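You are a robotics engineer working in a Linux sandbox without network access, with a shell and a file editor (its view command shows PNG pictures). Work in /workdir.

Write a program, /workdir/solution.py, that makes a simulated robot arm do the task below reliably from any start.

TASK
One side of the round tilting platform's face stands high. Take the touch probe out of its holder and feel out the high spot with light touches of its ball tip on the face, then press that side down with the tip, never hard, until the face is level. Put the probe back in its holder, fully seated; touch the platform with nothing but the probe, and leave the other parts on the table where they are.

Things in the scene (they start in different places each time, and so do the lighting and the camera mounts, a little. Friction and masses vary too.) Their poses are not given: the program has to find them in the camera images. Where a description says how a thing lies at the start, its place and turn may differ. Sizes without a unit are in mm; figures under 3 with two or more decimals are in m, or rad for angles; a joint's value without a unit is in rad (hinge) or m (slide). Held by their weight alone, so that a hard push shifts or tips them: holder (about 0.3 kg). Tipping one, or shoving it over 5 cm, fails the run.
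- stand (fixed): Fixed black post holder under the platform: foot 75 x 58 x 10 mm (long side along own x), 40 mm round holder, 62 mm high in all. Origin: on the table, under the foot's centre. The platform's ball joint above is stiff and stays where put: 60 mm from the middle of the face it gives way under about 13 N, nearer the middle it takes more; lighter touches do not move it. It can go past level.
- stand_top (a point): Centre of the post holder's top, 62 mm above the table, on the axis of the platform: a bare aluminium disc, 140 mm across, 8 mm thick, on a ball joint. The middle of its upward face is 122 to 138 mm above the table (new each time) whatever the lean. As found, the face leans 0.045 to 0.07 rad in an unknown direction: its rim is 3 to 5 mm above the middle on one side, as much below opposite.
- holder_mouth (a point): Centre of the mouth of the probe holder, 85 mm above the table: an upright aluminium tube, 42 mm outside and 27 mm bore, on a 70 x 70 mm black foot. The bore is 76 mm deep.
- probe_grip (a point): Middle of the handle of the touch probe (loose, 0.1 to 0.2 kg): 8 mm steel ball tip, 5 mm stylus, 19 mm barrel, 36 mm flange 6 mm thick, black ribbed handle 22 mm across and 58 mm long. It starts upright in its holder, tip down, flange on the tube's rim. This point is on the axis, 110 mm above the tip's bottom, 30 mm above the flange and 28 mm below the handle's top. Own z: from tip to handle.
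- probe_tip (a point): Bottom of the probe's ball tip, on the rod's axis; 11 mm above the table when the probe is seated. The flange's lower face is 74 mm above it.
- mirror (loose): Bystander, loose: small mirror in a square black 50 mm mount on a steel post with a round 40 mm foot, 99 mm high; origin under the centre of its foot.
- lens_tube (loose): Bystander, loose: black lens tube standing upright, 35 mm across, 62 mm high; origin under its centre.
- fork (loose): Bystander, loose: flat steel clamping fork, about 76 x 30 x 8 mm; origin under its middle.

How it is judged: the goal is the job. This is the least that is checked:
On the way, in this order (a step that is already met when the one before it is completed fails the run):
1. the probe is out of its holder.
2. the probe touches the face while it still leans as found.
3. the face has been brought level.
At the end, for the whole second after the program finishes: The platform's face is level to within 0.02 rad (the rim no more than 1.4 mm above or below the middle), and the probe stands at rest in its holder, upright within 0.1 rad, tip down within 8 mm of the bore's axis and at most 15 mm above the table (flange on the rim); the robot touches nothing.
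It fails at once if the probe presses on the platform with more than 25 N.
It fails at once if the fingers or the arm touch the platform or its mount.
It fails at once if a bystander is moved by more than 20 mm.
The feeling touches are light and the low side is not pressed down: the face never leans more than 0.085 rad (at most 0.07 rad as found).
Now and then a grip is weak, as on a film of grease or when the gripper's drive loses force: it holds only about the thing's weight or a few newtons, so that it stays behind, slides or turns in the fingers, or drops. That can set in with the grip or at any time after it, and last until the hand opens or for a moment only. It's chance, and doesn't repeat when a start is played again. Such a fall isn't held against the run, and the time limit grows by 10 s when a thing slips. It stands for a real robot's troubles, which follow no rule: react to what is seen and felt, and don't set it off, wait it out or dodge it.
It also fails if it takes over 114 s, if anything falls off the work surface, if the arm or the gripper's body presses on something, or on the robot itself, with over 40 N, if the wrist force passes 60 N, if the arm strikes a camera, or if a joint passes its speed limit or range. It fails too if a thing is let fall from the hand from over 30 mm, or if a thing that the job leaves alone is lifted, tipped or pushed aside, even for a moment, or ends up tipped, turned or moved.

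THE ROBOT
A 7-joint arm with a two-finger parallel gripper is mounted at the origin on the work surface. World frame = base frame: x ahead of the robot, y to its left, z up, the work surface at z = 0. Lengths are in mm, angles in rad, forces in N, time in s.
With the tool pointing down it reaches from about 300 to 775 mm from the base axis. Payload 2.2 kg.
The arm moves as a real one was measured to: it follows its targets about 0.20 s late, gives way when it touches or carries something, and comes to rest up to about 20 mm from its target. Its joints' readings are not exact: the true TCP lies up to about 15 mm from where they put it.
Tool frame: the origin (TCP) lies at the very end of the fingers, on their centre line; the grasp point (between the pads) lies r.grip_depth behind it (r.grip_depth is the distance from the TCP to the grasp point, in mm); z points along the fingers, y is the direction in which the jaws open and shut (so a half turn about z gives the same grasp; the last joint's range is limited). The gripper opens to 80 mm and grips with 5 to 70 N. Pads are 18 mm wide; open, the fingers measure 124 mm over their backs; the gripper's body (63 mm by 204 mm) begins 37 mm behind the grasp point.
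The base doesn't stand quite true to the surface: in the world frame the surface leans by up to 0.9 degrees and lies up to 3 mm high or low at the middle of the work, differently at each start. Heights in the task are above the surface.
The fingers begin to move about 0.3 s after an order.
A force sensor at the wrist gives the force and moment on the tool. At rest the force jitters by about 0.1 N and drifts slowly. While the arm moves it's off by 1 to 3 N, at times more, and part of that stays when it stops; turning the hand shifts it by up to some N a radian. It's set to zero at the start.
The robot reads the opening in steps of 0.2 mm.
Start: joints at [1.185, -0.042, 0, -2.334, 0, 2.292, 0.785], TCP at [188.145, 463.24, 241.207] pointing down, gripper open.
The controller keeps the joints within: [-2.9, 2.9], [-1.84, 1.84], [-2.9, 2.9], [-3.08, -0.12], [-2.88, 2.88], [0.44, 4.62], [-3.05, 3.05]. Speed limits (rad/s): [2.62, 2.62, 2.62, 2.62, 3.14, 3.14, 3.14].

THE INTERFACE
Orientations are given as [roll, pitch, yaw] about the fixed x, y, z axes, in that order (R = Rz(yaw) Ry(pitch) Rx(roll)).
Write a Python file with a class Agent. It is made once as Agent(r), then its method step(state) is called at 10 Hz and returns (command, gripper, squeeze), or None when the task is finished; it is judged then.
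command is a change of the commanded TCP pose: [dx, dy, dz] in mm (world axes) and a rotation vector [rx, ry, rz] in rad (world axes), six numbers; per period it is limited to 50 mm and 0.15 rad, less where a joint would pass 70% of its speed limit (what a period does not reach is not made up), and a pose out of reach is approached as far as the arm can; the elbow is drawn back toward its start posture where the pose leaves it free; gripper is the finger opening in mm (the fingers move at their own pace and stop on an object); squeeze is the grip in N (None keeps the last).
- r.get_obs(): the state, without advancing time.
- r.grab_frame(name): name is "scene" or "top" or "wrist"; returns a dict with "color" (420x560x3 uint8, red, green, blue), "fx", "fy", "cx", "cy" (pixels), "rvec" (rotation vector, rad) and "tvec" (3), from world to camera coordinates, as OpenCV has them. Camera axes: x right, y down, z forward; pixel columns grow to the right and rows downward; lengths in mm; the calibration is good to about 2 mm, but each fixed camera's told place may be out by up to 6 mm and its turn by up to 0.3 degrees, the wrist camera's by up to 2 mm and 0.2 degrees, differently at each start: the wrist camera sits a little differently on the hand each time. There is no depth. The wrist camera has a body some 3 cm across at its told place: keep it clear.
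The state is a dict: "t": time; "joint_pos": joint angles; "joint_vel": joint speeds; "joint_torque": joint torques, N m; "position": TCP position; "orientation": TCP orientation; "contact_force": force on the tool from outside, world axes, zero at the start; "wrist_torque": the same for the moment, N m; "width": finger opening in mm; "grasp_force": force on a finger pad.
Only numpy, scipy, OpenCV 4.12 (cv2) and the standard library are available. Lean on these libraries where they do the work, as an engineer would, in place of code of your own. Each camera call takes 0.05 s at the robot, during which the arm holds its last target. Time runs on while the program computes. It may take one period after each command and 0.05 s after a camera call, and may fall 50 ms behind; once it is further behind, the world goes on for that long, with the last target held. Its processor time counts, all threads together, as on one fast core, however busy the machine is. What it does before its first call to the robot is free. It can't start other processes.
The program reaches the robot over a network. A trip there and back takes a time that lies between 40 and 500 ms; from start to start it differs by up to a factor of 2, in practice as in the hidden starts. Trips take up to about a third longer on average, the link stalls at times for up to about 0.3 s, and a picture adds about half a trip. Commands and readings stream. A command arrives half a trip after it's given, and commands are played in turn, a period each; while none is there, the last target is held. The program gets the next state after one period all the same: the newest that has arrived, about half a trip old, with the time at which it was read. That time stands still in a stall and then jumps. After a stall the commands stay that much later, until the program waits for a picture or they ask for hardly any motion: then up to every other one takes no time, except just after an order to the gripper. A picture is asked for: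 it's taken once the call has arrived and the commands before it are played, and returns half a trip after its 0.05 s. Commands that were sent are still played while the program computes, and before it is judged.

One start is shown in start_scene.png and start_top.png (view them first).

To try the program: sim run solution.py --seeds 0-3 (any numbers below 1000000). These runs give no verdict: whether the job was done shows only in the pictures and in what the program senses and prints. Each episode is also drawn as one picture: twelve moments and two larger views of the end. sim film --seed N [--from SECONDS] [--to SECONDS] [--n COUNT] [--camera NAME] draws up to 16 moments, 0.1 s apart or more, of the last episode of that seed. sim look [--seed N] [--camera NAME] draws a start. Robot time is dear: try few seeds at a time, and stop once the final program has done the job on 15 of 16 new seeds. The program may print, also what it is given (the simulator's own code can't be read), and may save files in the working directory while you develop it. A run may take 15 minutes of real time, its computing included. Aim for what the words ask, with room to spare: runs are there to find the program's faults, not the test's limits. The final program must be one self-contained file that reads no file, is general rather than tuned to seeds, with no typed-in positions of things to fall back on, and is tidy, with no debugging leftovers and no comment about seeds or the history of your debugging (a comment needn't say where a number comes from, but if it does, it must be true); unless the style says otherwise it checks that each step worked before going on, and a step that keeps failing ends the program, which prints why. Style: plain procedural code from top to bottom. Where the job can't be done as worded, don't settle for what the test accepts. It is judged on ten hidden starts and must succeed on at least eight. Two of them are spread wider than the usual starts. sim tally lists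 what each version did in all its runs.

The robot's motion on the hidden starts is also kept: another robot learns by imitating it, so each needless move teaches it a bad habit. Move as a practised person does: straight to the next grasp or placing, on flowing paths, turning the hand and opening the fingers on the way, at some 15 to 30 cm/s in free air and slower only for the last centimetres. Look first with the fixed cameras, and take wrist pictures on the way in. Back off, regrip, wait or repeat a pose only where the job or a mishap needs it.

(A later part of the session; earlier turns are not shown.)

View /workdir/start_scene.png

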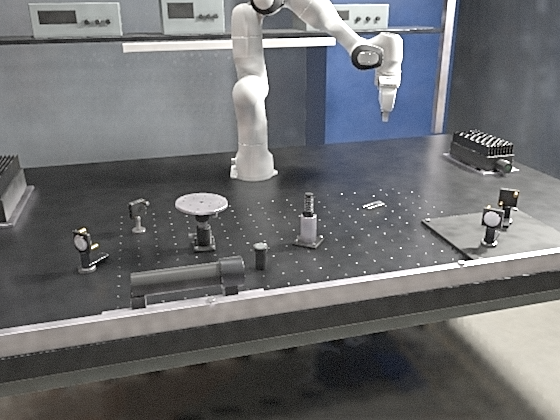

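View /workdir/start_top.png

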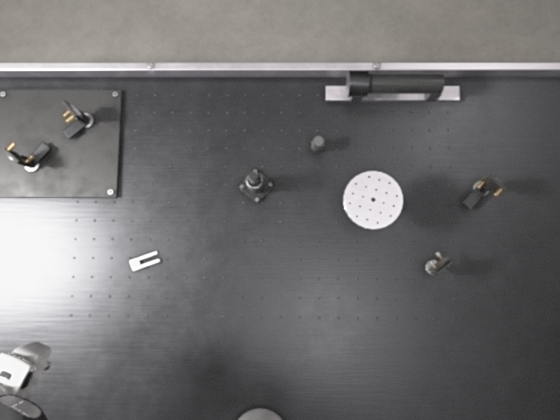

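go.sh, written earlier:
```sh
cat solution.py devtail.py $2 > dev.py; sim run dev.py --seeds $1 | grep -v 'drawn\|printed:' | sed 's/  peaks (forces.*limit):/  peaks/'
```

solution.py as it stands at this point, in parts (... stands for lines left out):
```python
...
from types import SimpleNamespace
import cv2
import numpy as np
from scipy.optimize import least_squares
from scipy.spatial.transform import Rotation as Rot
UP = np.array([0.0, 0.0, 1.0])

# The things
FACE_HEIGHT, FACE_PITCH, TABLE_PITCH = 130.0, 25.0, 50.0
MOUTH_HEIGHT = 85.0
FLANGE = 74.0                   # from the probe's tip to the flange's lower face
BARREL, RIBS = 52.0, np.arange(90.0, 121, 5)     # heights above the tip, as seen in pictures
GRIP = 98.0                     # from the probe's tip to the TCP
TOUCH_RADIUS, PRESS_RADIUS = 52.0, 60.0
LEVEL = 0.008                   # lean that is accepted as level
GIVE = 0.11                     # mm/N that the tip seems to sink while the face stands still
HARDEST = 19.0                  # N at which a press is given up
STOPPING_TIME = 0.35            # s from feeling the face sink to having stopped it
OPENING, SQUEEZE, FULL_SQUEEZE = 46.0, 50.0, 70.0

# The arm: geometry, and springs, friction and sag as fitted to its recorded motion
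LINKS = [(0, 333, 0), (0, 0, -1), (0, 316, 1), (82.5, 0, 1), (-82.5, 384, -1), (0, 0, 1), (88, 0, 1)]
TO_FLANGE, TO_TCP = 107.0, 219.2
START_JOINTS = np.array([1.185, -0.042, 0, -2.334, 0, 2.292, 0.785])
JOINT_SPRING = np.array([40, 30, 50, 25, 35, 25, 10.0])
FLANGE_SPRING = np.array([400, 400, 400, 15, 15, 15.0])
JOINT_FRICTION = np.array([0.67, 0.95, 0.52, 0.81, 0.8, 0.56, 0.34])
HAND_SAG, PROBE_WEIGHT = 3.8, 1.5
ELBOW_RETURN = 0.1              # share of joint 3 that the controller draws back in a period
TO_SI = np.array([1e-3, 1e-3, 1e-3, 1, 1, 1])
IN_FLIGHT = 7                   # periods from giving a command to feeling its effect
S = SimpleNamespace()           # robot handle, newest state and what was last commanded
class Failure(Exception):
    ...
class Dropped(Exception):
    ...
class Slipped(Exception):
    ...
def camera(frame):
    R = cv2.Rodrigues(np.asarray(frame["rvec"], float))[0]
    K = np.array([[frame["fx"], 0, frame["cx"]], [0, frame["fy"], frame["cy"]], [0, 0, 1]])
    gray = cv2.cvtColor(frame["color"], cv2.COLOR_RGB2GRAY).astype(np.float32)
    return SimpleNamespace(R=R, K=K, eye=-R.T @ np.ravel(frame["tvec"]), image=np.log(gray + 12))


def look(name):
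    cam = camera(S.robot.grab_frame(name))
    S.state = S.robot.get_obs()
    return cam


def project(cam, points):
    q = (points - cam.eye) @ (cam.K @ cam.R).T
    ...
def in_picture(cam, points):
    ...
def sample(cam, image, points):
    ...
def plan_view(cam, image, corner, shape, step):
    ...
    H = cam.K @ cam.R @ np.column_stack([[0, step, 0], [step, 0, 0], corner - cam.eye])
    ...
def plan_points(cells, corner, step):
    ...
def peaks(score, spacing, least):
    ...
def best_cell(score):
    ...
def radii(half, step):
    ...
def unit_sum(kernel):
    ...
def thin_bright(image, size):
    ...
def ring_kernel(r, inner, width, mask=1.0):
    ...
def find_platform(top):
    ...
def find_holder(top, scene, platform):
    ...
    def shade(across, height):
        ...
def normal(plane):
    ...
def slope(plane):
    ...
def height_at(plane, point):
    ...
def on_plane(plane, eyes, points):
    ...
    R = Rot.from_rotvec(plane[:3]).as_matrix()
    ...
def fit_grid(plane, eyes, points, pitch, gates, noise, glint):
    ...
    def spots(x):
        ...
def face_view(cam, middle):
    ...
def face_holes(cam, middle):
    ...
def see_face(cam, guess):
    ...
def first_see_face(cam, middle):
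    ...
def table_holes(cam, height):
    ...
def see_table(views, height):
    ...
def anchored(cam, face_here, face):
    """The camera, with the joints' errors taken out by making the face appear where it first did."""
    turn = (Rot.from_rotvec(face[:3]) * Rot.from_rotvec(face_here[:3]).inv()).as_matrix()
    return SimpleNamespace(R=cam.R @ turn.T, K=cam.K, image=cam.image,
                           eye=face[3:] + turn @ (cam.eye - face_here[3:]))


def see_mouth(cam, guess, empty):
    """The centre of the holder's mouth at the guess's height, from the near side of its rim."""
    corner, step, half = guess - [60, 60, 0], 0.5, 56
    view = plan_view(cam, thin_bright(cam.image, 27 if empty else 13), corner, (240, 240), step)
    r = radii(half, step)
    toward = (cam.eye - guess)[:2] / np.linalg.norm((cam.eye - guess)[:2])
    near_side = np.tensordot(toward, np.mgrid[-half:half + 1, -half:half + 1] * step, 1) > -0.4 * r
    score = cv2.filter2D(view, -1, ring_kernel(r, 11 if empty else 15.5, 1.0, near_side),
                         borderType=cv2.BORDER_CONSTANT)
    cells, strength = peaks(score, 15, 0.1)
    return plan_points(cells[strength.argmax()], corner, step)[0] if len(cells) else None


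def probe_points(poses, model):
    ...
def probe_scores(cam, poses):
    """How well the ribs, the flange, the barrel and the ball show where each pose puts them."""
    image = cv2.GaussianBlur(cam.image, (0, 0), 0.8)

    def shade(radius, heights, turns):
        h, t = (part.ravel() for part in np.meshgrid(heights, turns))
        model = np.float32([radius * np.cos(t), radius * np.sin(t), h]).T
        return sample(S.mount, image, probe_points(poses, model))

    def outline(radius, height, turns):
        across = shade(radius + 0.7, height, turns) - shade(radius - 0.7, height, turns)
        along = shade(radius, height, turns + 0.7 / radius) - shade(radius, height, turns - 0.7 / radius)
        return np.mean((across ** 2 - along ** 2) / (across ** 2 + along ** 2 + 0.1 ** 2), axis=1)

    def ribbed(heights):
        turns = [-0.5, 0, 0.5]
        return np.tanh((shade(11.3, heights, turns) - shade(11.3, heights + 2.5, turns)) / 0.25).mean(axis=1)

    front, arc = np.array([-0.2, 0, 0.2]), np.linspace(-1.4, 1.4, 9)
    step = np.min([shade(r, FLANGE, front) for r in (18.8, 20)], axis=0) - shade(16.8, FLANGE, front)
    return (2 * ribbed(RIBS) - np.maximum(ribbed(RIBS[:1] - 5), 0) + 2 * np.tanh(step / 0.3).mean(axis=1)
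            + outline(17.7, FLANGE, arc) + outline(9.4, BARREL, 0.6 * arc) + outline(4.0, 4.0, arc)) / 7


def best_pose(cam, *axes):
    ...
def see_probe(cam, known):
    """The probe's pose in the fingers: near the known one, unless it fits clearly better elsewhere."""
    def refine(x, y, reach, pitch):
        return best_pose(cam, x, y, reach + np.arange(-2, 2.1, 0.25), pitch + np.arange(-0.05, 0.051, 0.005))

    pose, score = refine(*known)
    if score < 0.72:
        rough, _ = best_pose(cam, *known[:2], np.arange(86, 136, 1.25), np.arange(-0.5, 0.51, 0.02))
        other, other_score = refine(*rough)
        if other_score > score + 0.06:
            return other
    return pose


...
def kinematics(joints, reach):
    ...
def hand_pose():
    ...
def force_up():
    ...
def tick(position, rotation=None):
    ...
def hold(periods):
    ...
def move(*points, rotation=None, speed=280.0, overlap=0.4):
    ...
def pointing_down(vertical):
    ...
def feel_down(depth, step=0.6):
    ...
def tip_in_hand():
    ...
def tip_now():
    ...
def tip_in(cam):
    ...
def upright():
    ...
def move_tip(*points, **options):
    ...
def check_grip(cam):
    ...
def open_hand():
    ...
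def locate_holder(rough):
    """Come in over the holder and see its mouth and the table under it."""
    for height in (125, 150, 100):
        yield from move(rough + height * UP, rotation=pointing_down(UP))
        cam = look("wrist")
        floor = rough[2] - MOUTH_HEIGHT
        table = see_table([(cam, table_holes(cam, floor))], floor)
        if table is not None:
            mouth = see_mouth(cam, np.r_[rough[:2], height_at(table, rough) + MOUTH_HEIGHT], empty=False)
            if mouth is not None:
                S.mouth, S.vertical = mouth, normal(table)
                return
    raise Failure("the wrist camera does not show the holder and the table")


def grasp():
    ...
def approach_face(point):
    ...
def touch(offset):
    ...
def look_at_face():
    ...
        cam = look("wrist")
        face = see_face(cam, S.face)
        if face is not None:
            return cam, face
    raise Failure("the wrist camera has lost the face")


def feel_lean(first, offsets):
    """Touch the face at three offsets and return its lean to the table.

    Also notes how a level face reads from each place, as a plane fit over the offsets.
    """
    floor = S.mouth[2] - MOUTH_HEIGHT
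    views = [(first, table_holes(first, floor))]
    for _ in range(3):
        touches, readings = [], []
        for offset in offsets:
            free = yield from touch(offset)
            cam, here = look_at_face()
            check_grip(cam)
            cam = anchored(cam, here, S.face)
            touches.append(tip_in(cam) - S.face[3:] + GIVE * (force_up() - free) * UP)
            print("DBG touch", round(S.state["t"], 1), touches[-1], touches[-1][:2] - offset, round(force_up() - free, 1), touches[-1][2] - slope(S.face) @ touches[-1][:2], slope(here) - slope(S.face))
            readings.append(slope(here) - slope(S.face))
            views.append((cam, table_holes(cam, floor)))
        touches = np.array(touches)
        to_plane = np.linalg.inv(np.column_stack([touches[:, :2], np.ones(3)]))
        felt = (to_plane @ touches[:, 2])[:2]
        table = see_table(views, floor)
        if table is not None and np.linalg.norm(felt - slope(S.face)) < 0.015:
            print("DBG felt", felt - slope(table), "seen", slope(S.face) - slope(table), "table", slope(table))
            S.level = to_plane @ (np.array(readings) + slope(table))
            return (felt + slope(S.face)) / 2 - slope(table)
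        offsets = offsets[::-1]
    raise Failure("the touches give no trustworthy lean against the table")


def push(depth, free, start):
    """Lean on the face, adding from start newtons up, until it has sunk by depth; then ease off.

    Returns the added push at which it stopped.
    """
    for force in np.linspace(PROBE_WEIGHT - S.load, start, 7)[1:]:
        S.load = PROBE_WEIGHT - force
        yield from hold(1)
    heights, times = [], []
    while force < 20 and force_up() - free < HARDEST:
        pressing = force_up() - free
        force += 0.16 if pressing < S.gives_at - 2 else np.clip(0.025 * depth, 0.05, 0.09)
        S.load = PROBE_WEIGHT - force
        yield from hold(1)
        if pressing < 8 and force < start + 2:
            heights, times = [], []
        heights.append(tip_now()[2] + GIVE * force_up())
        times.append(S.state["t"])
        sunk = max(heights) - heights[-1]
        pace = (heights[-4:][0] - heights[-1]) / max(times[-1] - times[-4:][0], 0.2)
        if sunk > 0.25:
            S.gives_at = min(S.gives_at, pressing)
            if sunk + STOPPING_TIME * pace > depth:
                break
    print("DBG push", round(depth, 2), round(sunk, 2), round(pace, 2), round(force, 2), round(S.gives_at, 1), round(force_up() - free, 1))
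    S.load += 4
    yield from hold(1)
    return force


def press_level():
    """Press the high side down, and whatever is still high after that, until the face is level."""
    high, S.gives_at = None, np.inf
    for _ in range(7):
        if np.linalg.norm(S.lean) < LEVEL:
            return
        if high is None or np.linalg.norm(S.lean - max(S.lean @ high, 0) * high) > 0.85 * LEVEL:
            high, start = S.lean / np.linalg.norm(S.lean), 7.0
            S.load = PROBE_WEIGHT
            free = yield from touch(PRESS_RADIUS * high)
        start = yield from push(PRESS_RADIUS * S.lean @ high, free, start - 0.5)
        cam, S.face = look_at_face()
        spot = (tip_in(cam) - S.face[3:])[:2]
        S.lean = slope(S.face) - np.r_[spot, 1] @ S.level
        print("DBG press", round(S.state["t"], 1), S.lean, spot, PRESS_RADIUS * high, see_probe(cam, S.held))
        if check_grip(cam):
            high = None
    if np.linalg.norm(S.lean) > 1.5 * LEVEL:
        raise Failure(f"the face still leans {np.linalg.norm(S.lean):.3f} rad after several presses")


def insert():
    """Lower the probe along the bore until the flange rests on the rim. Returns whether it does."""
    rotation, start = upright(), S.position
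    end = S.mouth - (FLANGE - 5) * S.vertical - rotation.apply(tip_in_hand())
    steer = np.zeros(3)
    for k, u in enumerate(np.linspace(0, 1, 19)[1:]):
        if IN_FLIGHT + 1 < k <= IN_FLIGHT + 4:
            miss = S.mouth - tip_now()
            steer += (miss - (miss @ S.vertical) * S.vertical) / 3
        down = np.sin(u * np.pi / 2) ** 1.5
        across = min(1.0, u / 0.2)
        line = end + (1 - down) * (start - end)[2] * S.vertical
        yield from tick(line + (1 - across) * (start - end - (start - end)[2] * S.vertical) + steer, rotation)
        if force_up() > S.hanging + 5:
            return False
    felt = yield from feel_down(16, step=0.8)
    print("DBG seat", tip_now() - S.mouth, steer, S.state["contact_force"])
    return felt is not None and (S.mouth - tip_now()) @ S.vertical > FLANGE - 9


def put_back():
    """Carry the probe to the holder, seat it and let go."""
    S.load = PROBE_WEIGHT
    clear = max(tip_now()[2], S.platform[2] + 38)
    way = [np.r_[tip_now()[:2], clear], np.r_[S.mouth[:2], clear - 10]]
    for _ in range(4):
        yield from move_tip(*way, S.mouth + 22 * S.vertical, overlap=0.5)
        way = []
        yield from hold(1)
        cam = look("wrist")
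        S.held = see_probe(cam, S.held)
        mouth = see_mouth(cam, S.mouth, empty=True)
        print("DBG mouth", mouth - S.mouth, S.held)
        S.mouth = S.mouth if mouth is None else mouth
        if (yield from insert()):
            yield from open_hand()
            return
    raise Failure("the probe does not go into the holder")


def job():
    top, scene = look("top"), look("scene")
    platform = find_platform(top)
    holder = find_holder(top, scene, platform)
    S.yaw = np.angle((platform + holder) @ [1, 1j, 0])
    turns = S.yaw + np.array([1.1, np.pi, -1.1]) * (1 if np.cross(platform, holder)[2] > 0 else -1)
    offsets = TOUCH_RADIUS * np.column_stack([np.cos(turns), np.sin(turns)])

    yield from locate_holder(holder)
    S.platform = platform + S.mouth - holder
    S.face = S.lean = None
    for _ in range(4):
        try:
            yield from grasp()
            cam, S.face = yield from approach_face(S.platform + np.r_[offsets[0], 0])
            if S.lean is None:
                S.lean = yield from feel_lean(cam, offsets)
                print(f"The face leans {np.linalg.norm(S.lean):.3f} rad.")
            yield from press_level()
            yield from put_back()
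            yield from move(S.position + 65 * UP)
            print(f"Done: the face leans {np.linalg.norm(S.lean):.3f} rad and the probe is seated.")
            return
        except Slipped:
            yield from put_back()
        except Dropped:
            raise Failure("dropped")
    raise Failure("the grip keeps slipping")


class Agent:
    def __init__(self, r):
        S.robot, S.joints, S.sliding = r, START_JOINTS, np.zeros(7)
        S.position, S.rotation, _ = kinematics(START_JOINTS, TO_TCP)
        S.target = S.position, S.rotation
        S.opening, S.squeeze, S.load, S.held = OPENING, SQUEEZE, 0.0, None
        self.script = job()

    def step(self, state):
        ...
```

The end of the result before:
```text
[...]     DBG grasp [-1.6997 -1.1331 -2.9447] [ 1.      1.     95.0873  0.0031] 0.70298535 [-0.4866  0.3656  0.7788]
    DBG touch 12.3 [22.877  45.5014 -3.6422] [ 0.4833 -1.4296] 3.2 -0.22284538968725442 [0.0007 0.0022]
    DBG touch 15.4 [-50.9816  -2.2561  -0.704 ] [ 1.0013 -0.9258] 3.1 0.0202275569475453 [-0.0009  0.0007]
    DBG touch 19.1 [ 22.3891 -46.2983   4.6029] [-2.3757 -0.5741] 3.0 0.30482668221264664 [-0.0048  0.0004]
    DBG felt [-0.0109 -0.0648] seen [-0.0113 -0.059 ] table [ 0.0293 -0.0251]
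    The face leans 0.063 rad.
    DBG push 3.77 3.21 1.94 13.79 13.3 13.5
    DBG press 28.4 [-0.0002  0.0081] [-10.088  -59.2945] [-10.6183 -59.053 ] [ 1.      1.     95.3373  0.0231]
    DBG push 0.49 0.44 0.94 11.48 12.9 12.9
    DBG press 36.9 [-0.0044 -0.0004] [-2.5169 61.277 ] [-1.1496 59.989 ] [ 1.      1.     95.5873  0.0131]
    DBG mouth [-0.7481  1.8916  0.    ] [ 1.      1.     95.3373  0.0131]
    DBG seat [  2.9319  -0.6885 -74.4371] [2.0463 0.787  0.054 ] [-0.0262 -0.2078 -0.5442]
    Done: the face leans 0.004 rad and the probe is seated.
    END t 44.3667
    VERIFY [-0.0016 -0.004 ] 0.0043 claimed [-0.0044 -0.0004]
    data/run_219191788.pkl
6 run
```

```bash
cd /workdir; cat > t11.py <<'E'
import pickle,glob
from solution import *
np.set_printoptions(precision=4,suppress=True,linewidth=170)
S.robot=SimpleNamespace(grip_depth=8.8)
fr=pickle.load(open('data/run_219052672.pkl','rb'))[1];w=[x for x in fr if x[0]=='wrist'][1:6]
cv2.imwrite('m.png',np.hstack([cv2.resize((255*(x[1]['color'][205:420,235:365,::-1]/255)**.6).astype(np.uint8),None,fx=3,fy=3,interpolation=cv2.INTER_CUBIC) for x in w]))
def pooled(cams,f0,floor):
    V=[]
    for c in cams:
        f=see_face(c,f0);c=anchored(c,f,f0);V.append((c,table_holes(c,floor)))
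    t=see_table(V,floor);E=np.vstack([np.tile(c.eye,(len(h[0]),1)) for c,h in V]);P=np.vstack([h[0] for c,h in V]);G=np.concatenate([h[1] for c,h in V])
    L=on_plane(t,E,P);e=L-np.round(L/50)*50;ok=(np.linalg.norm(e,axis=1)<4.5)&G
    return t,np.median(e[ok],0)
for f in sorted(glob.glob('data/run_*'))[4:]:
    log,fr,_=pickle.load(open(f,'rb'));W=[x for x in fr if x[0]=='wrist']
    ver=[camera(x[1]) for x in W if x[3]=='job']
    if not ver: continue
    D=find_platform(camera(fr[0][1]));pre=[camera(x[1]) for x in W if x[3] in('approach_face','look_at_face')]
    f0=first_see_face(pre[0],D+[3,-8,0]);floor=f0[5]-130;t,gl=pooled(pre[:4],f0,floor);floor=height_at(t,f0[3:])
    c=pre[-1];f1=see_face(c,f0);fv=see_face(ver[0],f1);tv,_=pooled(ver,fv,floor);lv=slope(fv)-slope(tv)
    loc=lambda f,t:Rot.from_rotvec(t[:3]).inv().apply(f[3:]-t[3:])
    dc=(loc(fv,tv)-loc(f0,t)+25)%50-25;dl=lv-(slope(f0)-slope(t));out=[]
    P,G,N=table_holes(c,floor)
    for d in (15,20,25):
        p0=f0[3:]-d*normal(f0);p1=f1[3:]-d*normal(f1)
        def spots(x):
            R=Rot.from_rotvec(x);return on_plane(t,p0+R.apply(c.eye-p1),p0+R.apply(P-p1))-np.outer(G,gl)
        nodes=np.round(spots(np.zeros(3))/50)*50;ok=np.linalg.norm(spots(np.zeros(3))-nodes,axis=1)<3.5
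        x=least_squares(lambda x:((spots(x)-nodes)/N[:,None])[ok].ravel(),np.zeros(3),loss='soft_l1').x
        n=Rot.from_rotvec(x).apply(normal(f1));out.append(-n[:2]/n[2]-slope(t)-lv)
    print(f[9:18],'t0',round(fr[1][2]['t'],2),'depth',round(-dc[:2]@dl/(dl@dl),1),'ver',lv,'raw',slope(f1)-slope(t)-lv,'tied',*out,ok.sum())
E
python3 t11.py
```

View /workdir/m.png

```text
218806538 t0 0.59 depth 22.6 ver [0.0016 0.0072] raw [0.0009 0.0023] tied [0.0014 0.0016] [0.0012 0.001 ] [0.0009 0.0003] 30
218812550 t0 0.57 depth 25.2 ver [0.0084 0.0004] raw [-0.0027  0.0024] tied [0.0008 0.0016] [-0.0005  0.0013] [-0.0018  0.0009] 41
218829786 t0 1.02 depth 34.1 ver [0.0022 0.0046] raw [-0.0003  0.0033] tied [0.0039 0.0053] [0.0034 0.0045] [0.0028 0.0036] 34
218830392 t0 0.78 depth 11.7 ver [-0.0016  0.0005] raw [0.0047 0.0044] tied [0.005  0.0057] [0.0057 0.0048] [0.0064 0.0038] 20
219074361 t0 0.66 depth 9.7 ver [0.0058 0.0029] raw [-0.0059 -0.0002] tied [-0.0023  0.0021] [-0.0037  0.002 ] [-0.0051  0.0018] 35
219074486 t0 0.56 depth 23.2 ver [ 0.0004 -0.    ] raw [0.0001 0.0005] tied [0.0068 0.0045] [0.0049 0.0036] [0.0028 0.0027] 32
219081327 t0 0.97 depth 30.3 ver [0.0102 0.0046] raw [-0.0041  0.0045] tied [-0.0079 -0.0019] [-0.0065 -0.0012] [-0.005  -0.0004] 23
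219155869 t0 0.65 depth 15.8 ver [0.0047 0.002 ] raw [-0.0041 -0.0004] tied [0.0026 0.0033] [0.001  0.0033] [-0.0007  0.0032] 34
219191788 t0 0.95 depth 28.9 ver [-0.0014 -0.0041] raw [-0.0012  0.0063] tied [-0.001   0.0011] [-0.0008  0.002 ] [-0.0005  0.003 ] 30
```

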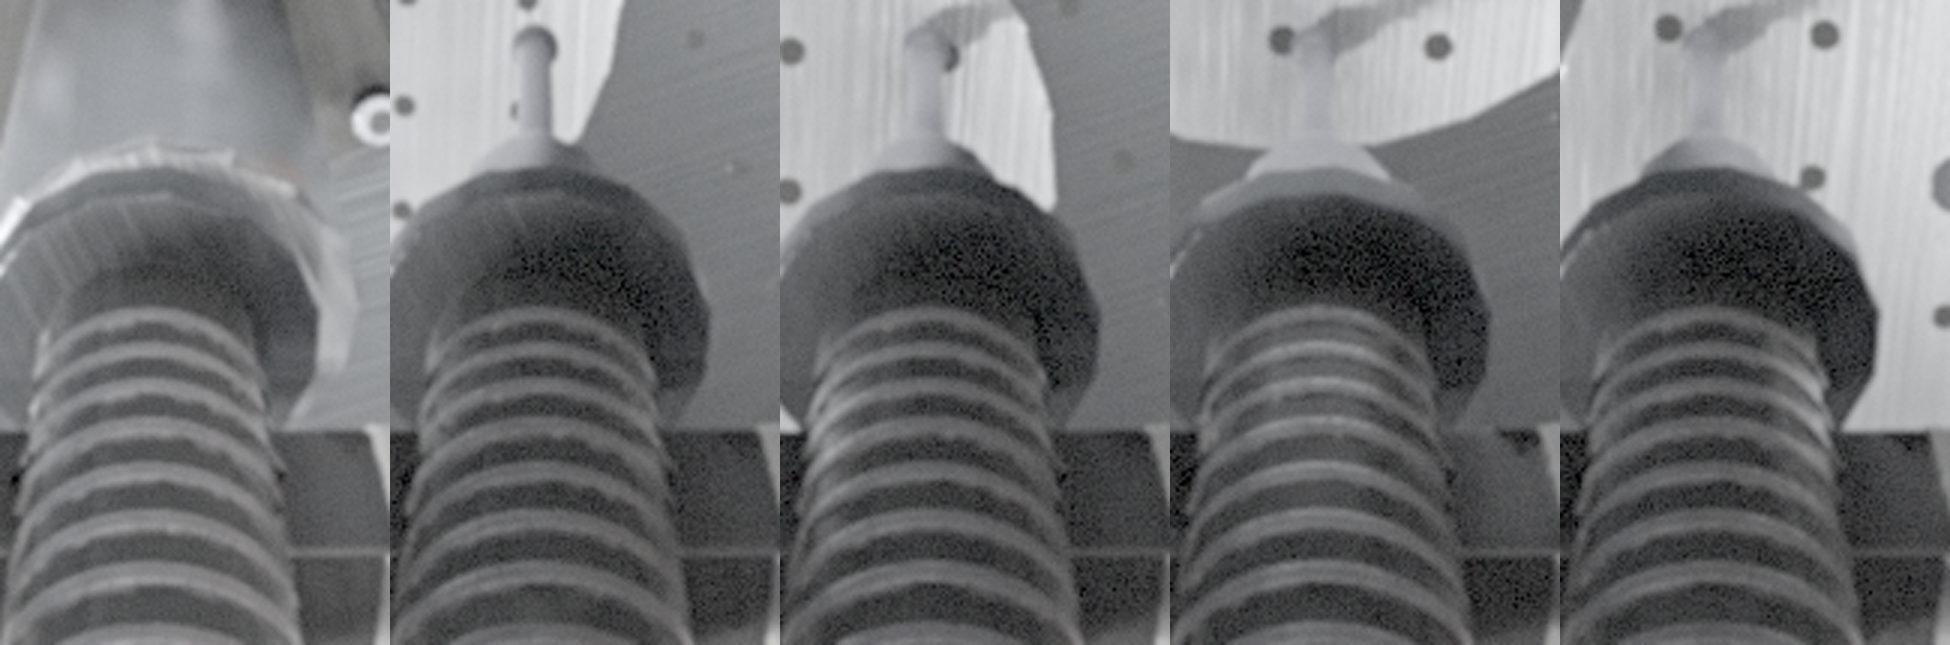

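```bash
cd /workdir; python3 - <<'E'
s=open('solution.py').read()
s=s.replace('''    return (2 * ribbed(RIBS) - np.maximum(ribbed(RIBS[:1] - 5), 0) + 2 * np.tanh(step / 0.3).mean(axis=1)
            + outline(17.7, FLANGE, arc) + outline(9.4, BARREL, 0.6 * arc) + outline(4.0, 4.0, arc)) / 7
''','''    first_rib = ribbed(RIBS[:1]) - np.maximum(ribbed(RIBS[:1] - 5), 0)
    return (ribbed(RIBS) + 2 * first_rib + np.tanh(step / 0.2).mean(axis=1)
            + outline(17.7, FLANGE, arc) + outline(9.4, BARREL, 0.6 * arc) + outline(4.0, 4.0, arc)) / 7
''')
open('solution.py','w').write(s)
E
cat > t12.py <<'E'
import pickle,glob
from solution import *
np.set_printoptions(precision=2,suppress=True,linewidth=200)
S.robot=SimpleNamespace(grip_depth=8.8)
for f in sorted(glob.glob('data/run_*')):
    log,fr,_=pickle.load(open(f,'rb'));g=[x for x in fr if x[3]=='grasp'][0];cam=camera(g[1]);R=Rot.from_euler('xyz',g[2]['orientation'])
    S.mount=SimpleNamespace(R=cam.R@R.as_matrix(),K=cam.K,eye=R.inv().apply(cam.eye-g[2]['position']))
    p,_=best_pose(cam,np.arange(-6,6.1,.25),np.arange(-3,3.1,.5),96,0);o=[]
    for x in [x for x in fr if x[3] in('approach_face','look_at_face','feel_face','press','put_back')][:7]:
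        c=camera(x[1]);a=best_pose(c,p[0],p[1],96+np.arange(-2,2.1,.25),np.arange(-.05,.051,.005))
        b=best_pose(c,p[0],p[1],np.r_[88:93:.5,99.5:136:.5],np.arange(-.5,.51,.02));d=best_pose(c,p[0],p[1],np.r_[88:136:.5],np.r_[-.5:-.09:.02,.1:.51:.02])
        o.append([a[1],a[1]-b[1],a[1]-d[1],a[0][2],a[0][3]])
    o=np.array(o);print(f[9:18],p,'score',o[:,0].min().round(2),'margin slide',o[:,1].min().round(2),'turn',o[:,2].min().round(2),o[:,3],o[:,4])
E
python3 t12.py
cat > t13.py <<'E'
exec(open('t11.py').read().split('def pooled')[0])
res={}
for f in sorted(glob.glob('data/run_*'))[4:]:
    log,fr,_=pickle.load(open(f,'rb'));W=[x for x in fr if x[0]=='wrist']
    ver=[camera(x[1]) for x in W if x[3]=='job']
    if not ver: continue
    D=find_platform(camera(fr[0][1]));pre=[camera(x[1]) for x in W if x[3] in('approach_face','look_at_face')]
    f0=first_see_face(pre[0],D+[3,-8,0]);floor=f0[5]-130;f1=see_face(pre[-1],f0);fv=see_face(ver[0],f1)
    def V(cams,f0):
        C=[anchored(c,see_face(c,f0),f0) for c in cams];return [(c,table_holes(c,floor)) for c in C]
    A,B=V(pre[:4],f0),V(ver,fv);tr=[]
    for k in (1,2,10):
        w=lambda X:[(c,(p,g,n*np.where(g,k,1))) for c,(p,g,n) in X]
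        res.setdefault(k,[]).append(np.r_[slope(f1)-slope(see_table(w(A),floor)),slope(fv)-slope(see_table(w(B),floor))])
np.set_printoptions(precision=4)
for k in res:
    for j in res:
        e=np.array(res[k])[:,:2]-np.array(res[j])[:,2:];print(k,j,e.mean(0),np.sqrt((e**2).mean(0)),np.linalg.norm(e,axis=1).max().round(4))
E
python3 t13.py
```

```text
218354395 [ 0.25  0.   96.    0.  ] score 0.63 margin slide 0.14 turn 0.14 [96.25 96.   95.75 96.25 96.  ] [-0.    0.    0.   -0.04  0.  ]
218358315 [ 1.  0. 96.  0.] score 0.73 margin slide 0.22 turn 0.19 [95.5  95.75 95.5  96.   96.   95.75] [ 0.01  0.01  0.01 -0.   -0.01  0.01]
218360958 [ 2.75 -0.5  96.    0.  ] score 0.62 margin slide 0.1 turn 0.08 [96.   96.25 96.25 96.25 96.25 95.75] [-0.   -0.01 -0.01 -0.05 -0.05  0.  ]
218364617 [ 2.25  0.5  96.    0.  ] score 0.64 margin slide 0.03 turn 0.04 [95.75 96.   95.75 96.   96.25 95.75 95.75] [ 0.01 -0.02 -0.01 -0.05 -0.05 -0.04  0.01]
218806538 [ 2.5 -1.5 96.   0. ] score 0.6 margin slide -0.03 turn 0.07 [95.75 95.75 96.25 96.   96.25 95.5 ] [ 0.01  0.   -0.01 -0.   -0.    0.01]
218812550 [ 3.  0. 96.  0.] score 0.7 margin slide 0.17 turn 0.17 [96.25 96.25 96.5  96.25 96.   96.  ] [ 0.01  0.   -0.   -0.    0.01  0.01]
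218829786 [ 2.25 -0.5  96.    0.  ] score 0.63 margin slide 0.03 turn 0.05 [96.   96.   96.25 96.25 96.5  96.25] [ 0.01  0.01 -0.    0.01  0.03  0.01]
218830392 [ 1.25  0.5  96.    0.  ] score 0.77 margin slide 0.2 turn 0.2 [95.5  95.5  95.75 95.5  96.   96.   95.75] [0.02 0.02 0.02 0.02 0.05 0.05 0.02]
219052672 [ 1.25 -1.5  96.    0.  ] score 0.65 margin slide 0.01 turn 0.05 [96.   96.5  96.75 96.5  96.75 96.75 96.5 ] [ 0.01 -0.   -0.   -0.    0.    0.    0.  ]
219074361 [ 1.25  0.   96.    0.  ] score 0.72 margin slide 0.19 turn 0.19 [96.   95.75 95.75 95.5  96.   96.  ] [0.01 0.   0.01 0.01 0.02 0.01]
219074486 [ 0.   0.5 96.   0. ] score 0.73 margin slide 0.19 turn 0.13 [95.75 96.   96.   96.   96.   96.  ] [0.03 0.03 0.03 0.03 0.04 0.03]
219081327 [ 0.5  0.5 96.   0. ] score 0.71 margin slide 0.15 turn 0.18 [95.75 96.25 96.   96.5  96.   95.75] [ 0.   -0.   -0.02 -0.01 -0.01  0.01]
219155869 [ 1.  2. 96.  0.] score 0.7 margin slide 0.19 turn 0.18 [96.   96.   96.   96.   95.75 96.  ] [0.01 0.01 0.   0.01 0.02 0.01]
219191788 [ 0.25  0.   96.    0.  ] score 0.71 margin slide 0.14 turn 0.14 [96.5 96.5 96.5 96.5 96.5 96.5 96.5] [0.02 0.01 0.01 0.01 0.02 0.01 0.02]
1 1 [-0.0014  0.0026] [0.0032 0.0033] 0.0064
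1 2 [-0.0016  0.0025] [0.004  0.0037] 0.0083
1 10 [-0.0013  0.0021] [0.0048 0.005 ] 0.0116
2 1 [-0.0023  0.0024] [0.004  0.0031] 0.0072
2 2 [-0.0025  0.0024] [0.0047 0.0034] 0.0094
2 10 [-0.0022  0.0019] [0.0054 0.0048] 0.0125
10 1 [-0.0038 -0.0005] [0.0056 0.0029] 0.0084
10 2 [-0.0039 -0.0005] [0.0062 0.0026] 0.0105
10 10 [-0.0037 -0.001 ] [0.0067 0.004 ] 0.0135
```

```bash
cd /workdir; cat > t14.py <<'E'
import pickle,glob
import solution as so
from solution import *
np.set_printoptions(precision=2,suppress=True,linewidth=200)
pk=so.peaks;last=[]
def spy(*a):
    r=pk(a[0],a[1],0 if a[0].shape==(240,240) else a[2]);last[:]=[np.sort(r[1])[::-1][:2]];return r
so.peaks=spy
for f in sorted(glob.glob('data/run_*')):
    log,fr,_=pickle.load(open(f,'rb'));T=np.array([l[0]['t'] for l in log])
    d=[x[2]['t']-T[T<x[2]['t']-.15].max() for x in fr[2:9]]
    top=camera(fr[0][1]);H=find_holder(top,camera(fr[1][1]),find_platform(top));c=camera(fr[2][1]);t=see_table([(c,table_holes(c,0))],0)
    M=see_mouth(c,np.r_[H[:2],height_at(t,H)+85],False);o=[last[0]];see_mouth(c,M,True);o.append(last[0])
    for x in fr:
        if x[3]=='put_back':
            for e in(False,True): see_mouth(camera(x[1]),M,e);o.append(last[0])
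    print(f[9:18],round(fr[1][2]['t'],2),np.median(d).round(2),M-H,*o)
E
python3 t14.py
```

```text
218354395 0.92 0.56 [5.19 0.22 2.61] [0.23 0.09] [0.2  0.16] [0.12 0.09] [0.23 0.15]
218358315 0.78 0.37 [ 5.95 -7.51  5.77] [0.26 0.07] [0.24 0.13] [0.11 0.08] [0.22 0.13]
218360958 0.76 0.48 [  4.83 -11.09   9.81] [0.25 0.09] [0.21 0.15] [0.13 0.07] [0.22 0.15]
218364617 0.83 0.59 [ -7.23 -11.08   5.72] [0.24 0.08] [0.21 0.13] [0.12 0.09] [0.23 0.14]
218806538 0.59 0.39 [-1.48 -5.68  7.87] [0.26 0.09] [0.21 0.13] [0.1  0.07] [0.21 0.13]
218812550 0.57 0.46 [ 2.67 -9.7  10.05] [0.18 0.09] [0.19 0.18] [0.14 0.08] [0.21 0.19]
218829786 1.02 0.61 [ 5.7  -7.17 12.07] [0.21 0.08] [0.18 0.16] [0.13 0.07] [0.21 0.18]
218830392 0.78 0.37 [ 5.88 -7.38  5.43] [0.26 0.07] [0.24 0.14] [0.12 0.08] [0.22 0.13]
219052672 0.63 0.4 [-1.23 -6.39  6.34] [0.21 0.08] [0.2  0.19]
219074361 0.66 0.44 [ 6.28 -5.72  4.49] [0.25 0.08] [0.25 0.09] [0.1  0.07] [0.21 0.12]
219074486 0.56 0.36 [-1.04 -8.88  4.31] [0.22 0.07] [0.24 0.12] [0.12 0.07] [0.23 0.12]
219081327 0.97 0.62 [ 3.95 -9.14  3.89] [0.25 0.07] [0.23 0.15] [0.12 0.08] [0.22 0.16]
219155869 0.65 0.46 [ 2.18 -9.64  8.31] [0.26 0.08] [0.23 0.14] [0.15 0.08] [0.22 0.14]
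219191788 0.95 0.57 [  9.45 -12.71   6.9 ] [0.24 0.05] [0.22 0.12] [0.12 0.08] [0.21 0.12]
```

```bash
cd /workdir; python3 - <<'E'
s=open('solution.py').read()
def rep(a,b):
    global s
    assert s.count(a)==1,a
    s=s.replace(a,b)
rep('''    cam = camera(S.robot.grab_frame(name))
    S.state = S.robot.get_obs()
    return cam
''','''    """Take a picture. How long that takes is noted as a measure of the link's delay."""
    before = S.state["t"]
    frame = S.robot.grab_frame(name)
    S.state = S.robot.get_obs()
    S.delays.append(S.state["t"] - before)
    return camera(frame)
''')
rep("        self.script = job()","        S.delays = []\n        self.script = job()")
rep("STOPPING_TIME = 0.35            # s from feeling the face sink to having stopped it\n","")
rep("if sunk + STOPPING_TIME * pace > depth:","if sunk + np.median(S.delays) * pace > 1.08 * depth:")
rep("np.clip(0.025 * depth, 0.05, 0.09)","np.clip(0.02 * depth, 0.05, 0.07)")
rep("GRIP = 98.0 ","GRIP = 100.0")
rep("other_score > score + 0.06","other_score > score + 0.08")
rep("if score < 0.72:","if score < 0.7:")
rep("np.arange(86, 136, 1.25)","np.arange(88, 138, 1.25)")
rep('''def see_mouth(cam, guess, empty):
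    """The centre of the holder's mouth at the guess's height, from the near side of its rim."""''','''def see_mouth(cam, guess, within, empty):
    """The centre of the holder's mouth at the guess's height, from the near side of its rim."""''')
rep('''    cells, strength = peaks(score, 15, 0.1)
    return plan_points(cells[strength.argmax()], corner, step)[0] if len(cells) else None
''','''    cells, strength = peaks(score[:-1, :-1] * (radii(119, step) < within), 15, 0.1)
    return plan_points(cells[strength.argmax()], corner, step)[0] if len(cells) else None


def flange_on_rim(cam, mouth):
    """Whether the dark flange covers the inner part of the bright rim."""
    turns = np.angle((cam.eye - mouth) @ [1, 1j, 0]) + np.linspace(-1, 1, 15)
    ring = np.column_stack([np.cos(turns), np.sin(turns), 0 * turns])
    outer, inner = sample(cam, cam.image, mouth + np.multiply.outer([19.8, 15.0], ring))
    return np.median(outer - inner) > 0.2
''')
rep("+ MOUTH_HEIGHT], empty=False)\n            if mouth is not None:","+ MOUTH_HEIGHT], 40, empty=False)\n            if mouth is not None and flange_on_rim(cam, mouth):")
rep('"the wrist camera does not show the holder and the table"','"the wrist camera does not show the probe standing in its holder"')
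rep("see_mouth(cam, S.mouth, empty=True)","see_mouth(cam, S.mouth, 12, empty=True)")
a=s.index('def feel_lean');b=s.index('def push(')
s=s[:a]+'''def feel_lean(first, offsets):
    """Touch the face at three offsets and return its lean to the table, noting the table's slope.

    The plane through the touches is checked against the face's holes, and the two are averaged.
    """
    floor = S.mouth[2] - MOUTH_HEIGHT
    views = [(first, table_holes(first, floor))]
    for _ in range(2):
        touches = []
        for offset in offsets:
            free = yield from touch(offset)
            cam, here = look_at_face()
            check_grip(cam)
            cam = anchored(cam, here, S.face)
            touches.append(tip_in(cam) - S.face[3:] + GIVE * (force_up() - free) * UP)
            print("DBG touch", round(S.state["t"], 1), touches[-1][:2] - offset, round(force_up() - free, 1), round(touches[-1][2] - slope(S.face) @ touches[-1][:2], 2))
            views.append((cam, table_holes(cam, floor)))
        touches = np.array(touches)
        felt = np.linalg.solve(np.column_stack([touches[:, :2], np.ones(3)]), touches[:, 2])[:2]
        table = see_table(views, floor)
        S.level = -S.vertical[:2] if table is None else slope(table)
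        if np.linalg.norm(felt - slope(S.face)) < 0.015:
            print("DBG felt", felt - S.level, "seen", slope(S.face) - S.level, "table", S.level, -S.vertical[:2])
            return (felt + slope(S.face)) / 2 - S.level
        print("The touches do not agree with the face's holes.")
        offsets = np.roll(offsets[::-1], -1, axis=0)
    raise Slipped


'''+s[b:]
rep('''        spot = (tip_in(cam) - S.face[3:])[:2]
        S.lean = slope(S.face) - np.r_[spot, 1] @ S.level
''','''        S.lean = slope(S.face) - S.level
''')
rep("S.lean, spot, PRESS_RADIUS * high, see","S.lean, round(np.median(S.delays), 2), (tip_in(cam) - S.face[3:])[:2] - PRESS_RADIUS * high, see")
a=s.index('def insert');b=s.index('def put_back')
s=s[:a]+'''def insert():
    """Lower the probe along the bore until the flange rests on the rim. Returns whether it does."""
    rotation = upright()
    end = S.mouth - (FLANGE - 5) * S.vertical - rotation.apply(tip_in_hand())
    drop = (S.position - end) @ S.vertical * S.vertical
    aside = S.position - end - drop
    for u in np.linspace(0, 1, 17)[1:]:
        yield from tick(end + (1 - np.sin(u * np.pi / 2) ** 1.5) * drop + max(0, 1 - 5 * u) * aside, rotation)
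        if force_up() > S.hanging + 5:
            return False
    felt = yield from feel_down(20, step=0.8)
    print("DBG seat", tip_now() - S.mouth, S.state["contact_force"])
    return felt is not None and (S.mouth - tip_now()) @ S.vertical > FLANGE - 9


'''+s[b:]
rep('''        except Dropped:
            raise Failure("dropped")
''','''        except Dropped:
            print("The fingers have lost the probe.")
            S.opening, S.load, S.held = OPENING, 0.0, None
            yield from locate_holder(S.mouth)
''')
open('solution.py','w').write(s)
s=open('devtail.py').read()
a=s.index('def look');b=s.index('class Agent')
s=s[:a]+'''def look(name):
    t=S.state['t'];f=S.robot.grab_frame(name);S.state=S.robot.get_obs();S.delays.append(S.state['t']-t);FR.append((name,f,S.state,sys._getframe(1).f_code.co_name));return camera(f)
'''+s[b:]
open('devtail.py','w').write(s)
E
sh go.sh 10,15-21
```

```text
seed 10: ran (42.53 s, 0.63 s of it while the program computed)
  peaks {'wrist_N': 12.94, 'joint_speed': 0.24}
    DBG grasp [-0.8463  1.9754 -3.7853] [ 2.5    -1.     96.2244 -0.0017] 0.7263018 [0.0853 0.1817 1.1617]
    The fingers have lost the probe.
    DBG grasp [-1.5858  2.3494 -2.6411] [ 3.25   -1.     97.3917  0.0017] 0.7213564 [0.0268 0.2875 1.4195]
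    DBG touch 17.2 [ 0.7385 -1.0616] 2.5 0.02
    DBG touch 20.1 [ 0.8179 -1.9089] 2.5 0.11
    DBG touch 23.2 [-1.5008 -1.3952] 2.3 0.3
    DBG felt [-0.0583  0.0283] seen [-0.06    0.0256] table [ 0.0108 -0.0093] [ 0.0068 -0.0128]
    The face leans 0.065 rad.
    DBG push 3.9 3.6 1.83 14.0 13.6 13.5
    DBG press 32.6 [0.0053 0.0014] 0.43 [ 1.4165 -2.5219] [ 3.25 -1.   89.25  0.04]
    The probe slid -8.1 mm and turned 0.04 rad in the fingers.
    DBG mouth [-1.1523  0.3341  0.    ] [ 3.25 -1.   97.75  0.  ]
    DBG seat [  0.1114  -0.2894 -74.4111] [0.0742 0.0479 0.3485]
    Done: the face leans 0.006 rad and the probe is seated.
    data/run_219601512.pkl
seed 15: ran (112.2 s, 0.44 s of it while the program computed)
  peaks {'wrist_N': 16.88, 'joint_speed': 0.23}
    DBG grasp [-0.9228  1.8249 -2.4252] [ 1.75   -2.     97.5754 -0.0031] 0.7536896 [-0.4984  0.0203  2.3248]
    DBG touch 13.7 [ 1.3004 -0.71  ] 1.9 -0.4
    DBG touch 16.9 [ 1.7832 -1.8564] 2.8 -0.35
    DBG touch 20.0 [-0.4194 -1.7561] 2.3 -0.32
    DBG felt [-0.051   0.0408] seen [-0.051   0.0399] table [ 0.0147 -0.    ] [ 0.0073 -0.0044]
    The face leans 0.065 rad.
    DBG push 3.9 3.25 1.96 15.16 14.5 14.5
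    DBG press 29.9 [0.0132 0.0055] 0.49 [ 1.5648 -2.1674] [ 1.75   -2.     98.0754  0.0069]
    DBG push 0.86 0.71 0.64 14.82 14.5 15.9
    DBG press 43.8 [ 0.0042 -0.015 ] 0.5 [-0.5773 -0.6724] [ 1.75   -2.     97.8254  0.0069]
    DBG push 0.93 0.75 0.73 15.49 14.5 16.2
    DBG press 58.2 [-0.0136 -0.0033] 0.51 [ 0.1137 -2.1217] [ 1.75   -2.     97.8254  0.0169]
    DBG push 0.84 0.67 0.81 16.37 14.5 17.8
    DBG press 75.8 [-0.0022  0.0172] 0.5 [ 0.2347 -0.1976] [ 1.75   -2.     97.8254  0.0069]
    DBG push 1.04 0.71 0.82 15.3 14.5 16.5
    DBG press 90.8 [-0.0104  0.001 ] 0.5 [-0.4453 -0.3611] [ 1.75   -2.     97.8254  0.0119]
    DBG push 0.63 0.44 0.61 13.45 14.5 15.4
    DBG press 101.8 [-0.0023 -0.003 ] 0.5 [ 0.6383 -1.4072] [ 1.75   -2.     97.5754  0.0219]
    DBG mouth [-0.6328  1.3067  0.    ] [ 1.75   -2.     98.0754  0.0219]
    DBG seat [  0.0506   0.2003 -74.3458] [-0.3864 -0.1932  0.7282]
    Done: the face leans 0.004 rad and the probe is seated.
    data/run_219708577.pkl
seed 16: ran (41.02 s, 0.42 s of it while the program computed)
  peaks {'wrist_N': 11.74, 'joint_speed': 0.21}
    DBG grasp [-2.1053 -0.7549 -3.2174] [ 0.75   -0.5    96.7702  0.0022] 0.7101294 [-1.1008  0.4207  1.9175]
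    DBG touch 13.1 [ 0.0765 -0.7497] 2.5 -0.68
    DBG touch 16.8 [ 0.7902 -0.43  ] 3.2 -0.72
    DBG touch 20.6 [-1.1421  0.4941] 2.7 -0.71
    DBG felt [0.0614 0.0256] seen [0.061  0.0254] table [ 0.0094 -0.0284] [ 0.0049 -0.0208]
    The face leans 0.066 rad.
    DBG push 3.98 3.79 1.59 13.11 12.4 12.4
    DBG press 30.2 [-0.0028 -0.0002] 0.52 [0.0676 1.5989] [ 0.75   -0.5    96.2702  0.0372]
    DBG mouth [-0.4179  0.7968  0.    ] [ 0.75   -0.5    96.7702  0.0272]
    DBG seat [ -0.418   -1.3254 -74.0934] [-0.8062  0.3837  0.7473]
    Done: the face leans 0.003 rad and the probe is seated.
    data/run_219540426.pkl
seed 17: ran (90.71 s, 1.18 s of it while the program computed)
  peaks {'wrist_N': 14.93, 'joint_speed': 0.21}
    DBG grasp [-1.1583  1.6833 -2.2325] [ 3.     -0.5    97.7963 -0.0018] 0.7273262 [-0.3752  0.1109  2.2055]
    DBG touch 12.3 [ 1.1599 -1.6156] 2.8 1.0
    The probe slid -5.0 mm and turned -0.03 rad in the fingers.
    DBG touch 15.1 [-1.8753 -1.5862] 2.7 6.29
    The probe slid 5.0 mm and turned 0.02 rad in the fingers.
    DBG touch 17.2 [ 1.9178 -4.1176] 3.1 1.29
    The touches do not agree with the face's holes.
    The probe slid -8.5 mm and turned 0.04 rad in the fingers.
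    DBG touch 19.8 [ 4.966  -4.1574] 2.5 9.51
    DBG touch 21.9 [ 0.1591 -1.9633] 4.1 9.36
    The probe slid 8.8 mm and turned -0.05 rad in the fingers.
    DBG touch 24.1 [-5.6277 -1.1844] 4.8 1.1
    The touches do not agree with the face's holes.
    DBG mouth [0.4019 0.0232 0.    ] [ 3.    -0.5   97.75  -0.005]
    DBG seat [  0.6441   0.0431 -73.9122] [-0.2172  0.1251  0.6671]
    DBG grasp [1.209  0.3123 0.8508] [ -1.      -0.5    100.8228   0.0005] 0.7157727 [ 0.4322 -0.0904  0.5783]
    DBG touch 37.8 [ 0.6948 -1.5095] 2.5 1.12
    DBG touch 40.6 [ 1.2761 -2.274 ] 3.1 1.22
    DBG touch 43.0 [-1.4193 -2.891 ] 1.2 1.31
    DBG felt [0.0583 0.0387] seen [0.058  0.0366] table [ 0.0274 -0.001 ] [ 0.0259 -0.0081]
    The face leans 0.069 rad.
    DBG push 4.16 3.9 1.48 14.58 13.4 13.5
    DBG press 52.7 [-0.01    0.0009] 0.43 [-1.2041 -2.3378] [ -1.      -0.5    100.3228   0.0055]
    DBG push 0.6 0.43 0.64 13.2 13.4 14.8
    DBG press 65.1 [0.0013 0.0097] 0.43 [-0.1922 -1.1211] [ -1.      -0.5    101.3228  -0.0245]
    DBG push 0.59 0.33 0.71 14.62 13.4 16.2
    DBG press 80.2 [0.0057 0.0014] 0.44 [-0.8165 -1.0037] [ -1.      -0.5    101.0728  -0.0245]
    DBG mouth [-0.2677 -0.0361  0.    ] [ -1.      -0.5    100.5728  -0.0095]
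    DBG seat [  0.6877   0.0665 -73.5741] [0.1317 0.1155 0.443 ]
    Done: the face leans 0.006 rad and the probe is seated.
    data/run_219654866.pkl
seed 18: ran (62.78 s, 0.43 s of it while the program computed)
  peaks {'wrist_N': 13.76, 'joint_speed': 0.29}
    DBG grasp [-1.2891 -0.5683 -2.9317] [ 1.25    0.5    97.1101  0.0028] 0.75139743 [-0.0915  0.1436  1.8817]
    DBG touch 11.8 [ 0.4924 -1.535 ] 2.3 0.81
    DBG touch 14.3 [ 1.457  -1.5379] 2.5 0.78
    DBG touch 17.6 [-3.1678  1.5306] 2.0 0.9
    DBG felt [-0.0003 -0.0681] seen [-0.001  -0.0668] table [ 0.034  -0.0204] [ 0.0414 -0.0138]
    The face leans 0.067 rad.
    DBG push 4.05 3.96 1.26 14.33 13.0 13.5
    DBG press 27.6 [-0.0131  0.0043] 0.37 [-0.8287 -0.1856] [ 1.25    0.5    97.1101  0.0078]
    DBG push 0.83 0.81 0.82 13.64 13.0 14.4
    DBG press 40.5 [0.0052 0.0097] 0.37 [2.4387 0.5991] [ 1.25    0.5    97.8601 -0.0122]
    DBG push 0.66 0.54 0.59 13.32 13.0 14.5
    DBG press 53.0 [ 0.0071 -0.    ] 0.38 [-2.7959  2.0328] [ 1.25    0.5    97.6101 -0.0022]
    DBG mouth [0.0581 1.0538 0.    ] [ 1.25    0.5    97.8601  0.0028]
    DBG seat [  0.7898  -0.9302 -75.1172] [-0.0347 -0.0457  0.2102]
    Done: the face leans 0.007 rad and the probe is seated.
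    data/run_219690710.pkl
seed 19: ran (40.06 s, 0.48 s of it while the program computed)
  peaks {'wrist_N': 12.36, 'joint_speed': 0.24}
    DBG grasp [-1.495  -0.1607 -2.3962] [ 0.5    -0.5    97.6539  0.0048] 0.71136373 [-0.4973 -0.1481  1.9956]
    DBG touch 12.6 [ 1.5052 -2.0644] 2.8 0.48
    DBG touch 16.0 [ 2.0025 -1.2706] 2.8 0.34
    DBG touch 19.6 [-2.0891  0.0866] 2.2 0.4
    DBG felt [-0.039   0.0486] seen [-0.0404  0.0478] table [ 0.0333 -0.011 ] [0.0361 0.0052]
    The face leans 0.062 rad.
    DBG push 3.75 2.89 2.01 14.11 13.7 13.9
    DBG press 29.1 [-0.0068  0.0015] 0.59 [1.5792 0.0464] [ 0.5    -0.5    97.9039  0.0148]
    DBG mouth [-1.0091  1.3559  0.    ] [ 0.5    -0.5    97.9039  0.0098]
    DBG seat [  0.7886  -0.1911 -74.6375] [-0.2666 -0.1243  0.336 ]
    Done: the face leans 0.007 rad and the probe is seated.
    data/run_219700097.pkl
seed 20: ran (38.98 s, 0.54 s of it while the program computed)
  peaks {'wrist_N': 12.53, 'joint_speed': 0.22}
    DBG grasp [-1.9603 -0.2349 -1.8874] [ 1.75    0.     98.1617  0.0044] 0.6843182 [ 0.2184 -0.4362  1.8996]
    DBG touch 12.1 [ 0.7956 -0.9131] 2.6 -0.32
    DBG touch 15.5 [ 0.8431 -0.1089] 2.7 -0.12
    DBG touch 19.3 [-1.2418  0.4994] 2.6 -0.4
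    DBG felt [-0.03    0.0386] seen [-0.0269  0.0373] table [ 0.0252 -0.0237] [ 0.0291 -0.0096]
    The face leans 0.047 rad.
    DBG push 2.84 2.18 1.93 12.83 13.2 13.5
    DBG press 28.2 [-0.0017 -0.0004] 0.53 [0.8767 1.116 ] [ 1.75    0.     98.4117  0.0044]
    DBG mouth [-0.3164  0.4305  0.    ] [ 1.75    0.     98.1617  0.0094]
    DBG seat [  0.4288  -1.1543 -74.2992] [-0.086 -0.418  1.775]
    Done: the face leans 0.002 rad and the probe is seated.
    data/run_219751309.pkl
seed 21: ran (36.43 s, 0.42 s of it while the program computed)
  peaks {'wrist_N': 11.22, 'joint_speed': 0.2}
    DBG grasp [-2.055   0.325  -3.4465] [ 3.25    0.     96.5619  0.0033] 0.69058007 [-0.4947  0.1321  1.9068]
    DBG touch 12.3 [ 0.6301 -0.0056] 2.6 0.83
    DBG touch 14.6 [ 1.279  -0.9238] 2.4 0.7
    DBG touch 17.8 [-1.6103 -2.0404] 2.4 0.78
    DBG felt [ 0.04   -0.0309] seen [ 0.0385 -0.0303] table [ 0.0112 -0.0187] [ 0.0026 -0.0263]
    The face leans 0.050 rad.
    DBG push 2.99 2.84 1.27 12.8 12.5 12.5
    DBG press 26.6 [-0.0018 -0.001 ] 0.43 [-0.1394 -3.3843] [ 3.25    0.     96.5619  0.0183]
    DBG mouth [0.4652 0.3862 0.    ] [ 3.25    0.     96.5619  0.0083]
    DBG seat [ -1.0518  -1.5842 -74.0687] [-0.1781 -0.2509 -0.1776]
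    Done: the face leans 0.002 rad and the probe is seated.
    data/run_219782394.pkl
8 run
```

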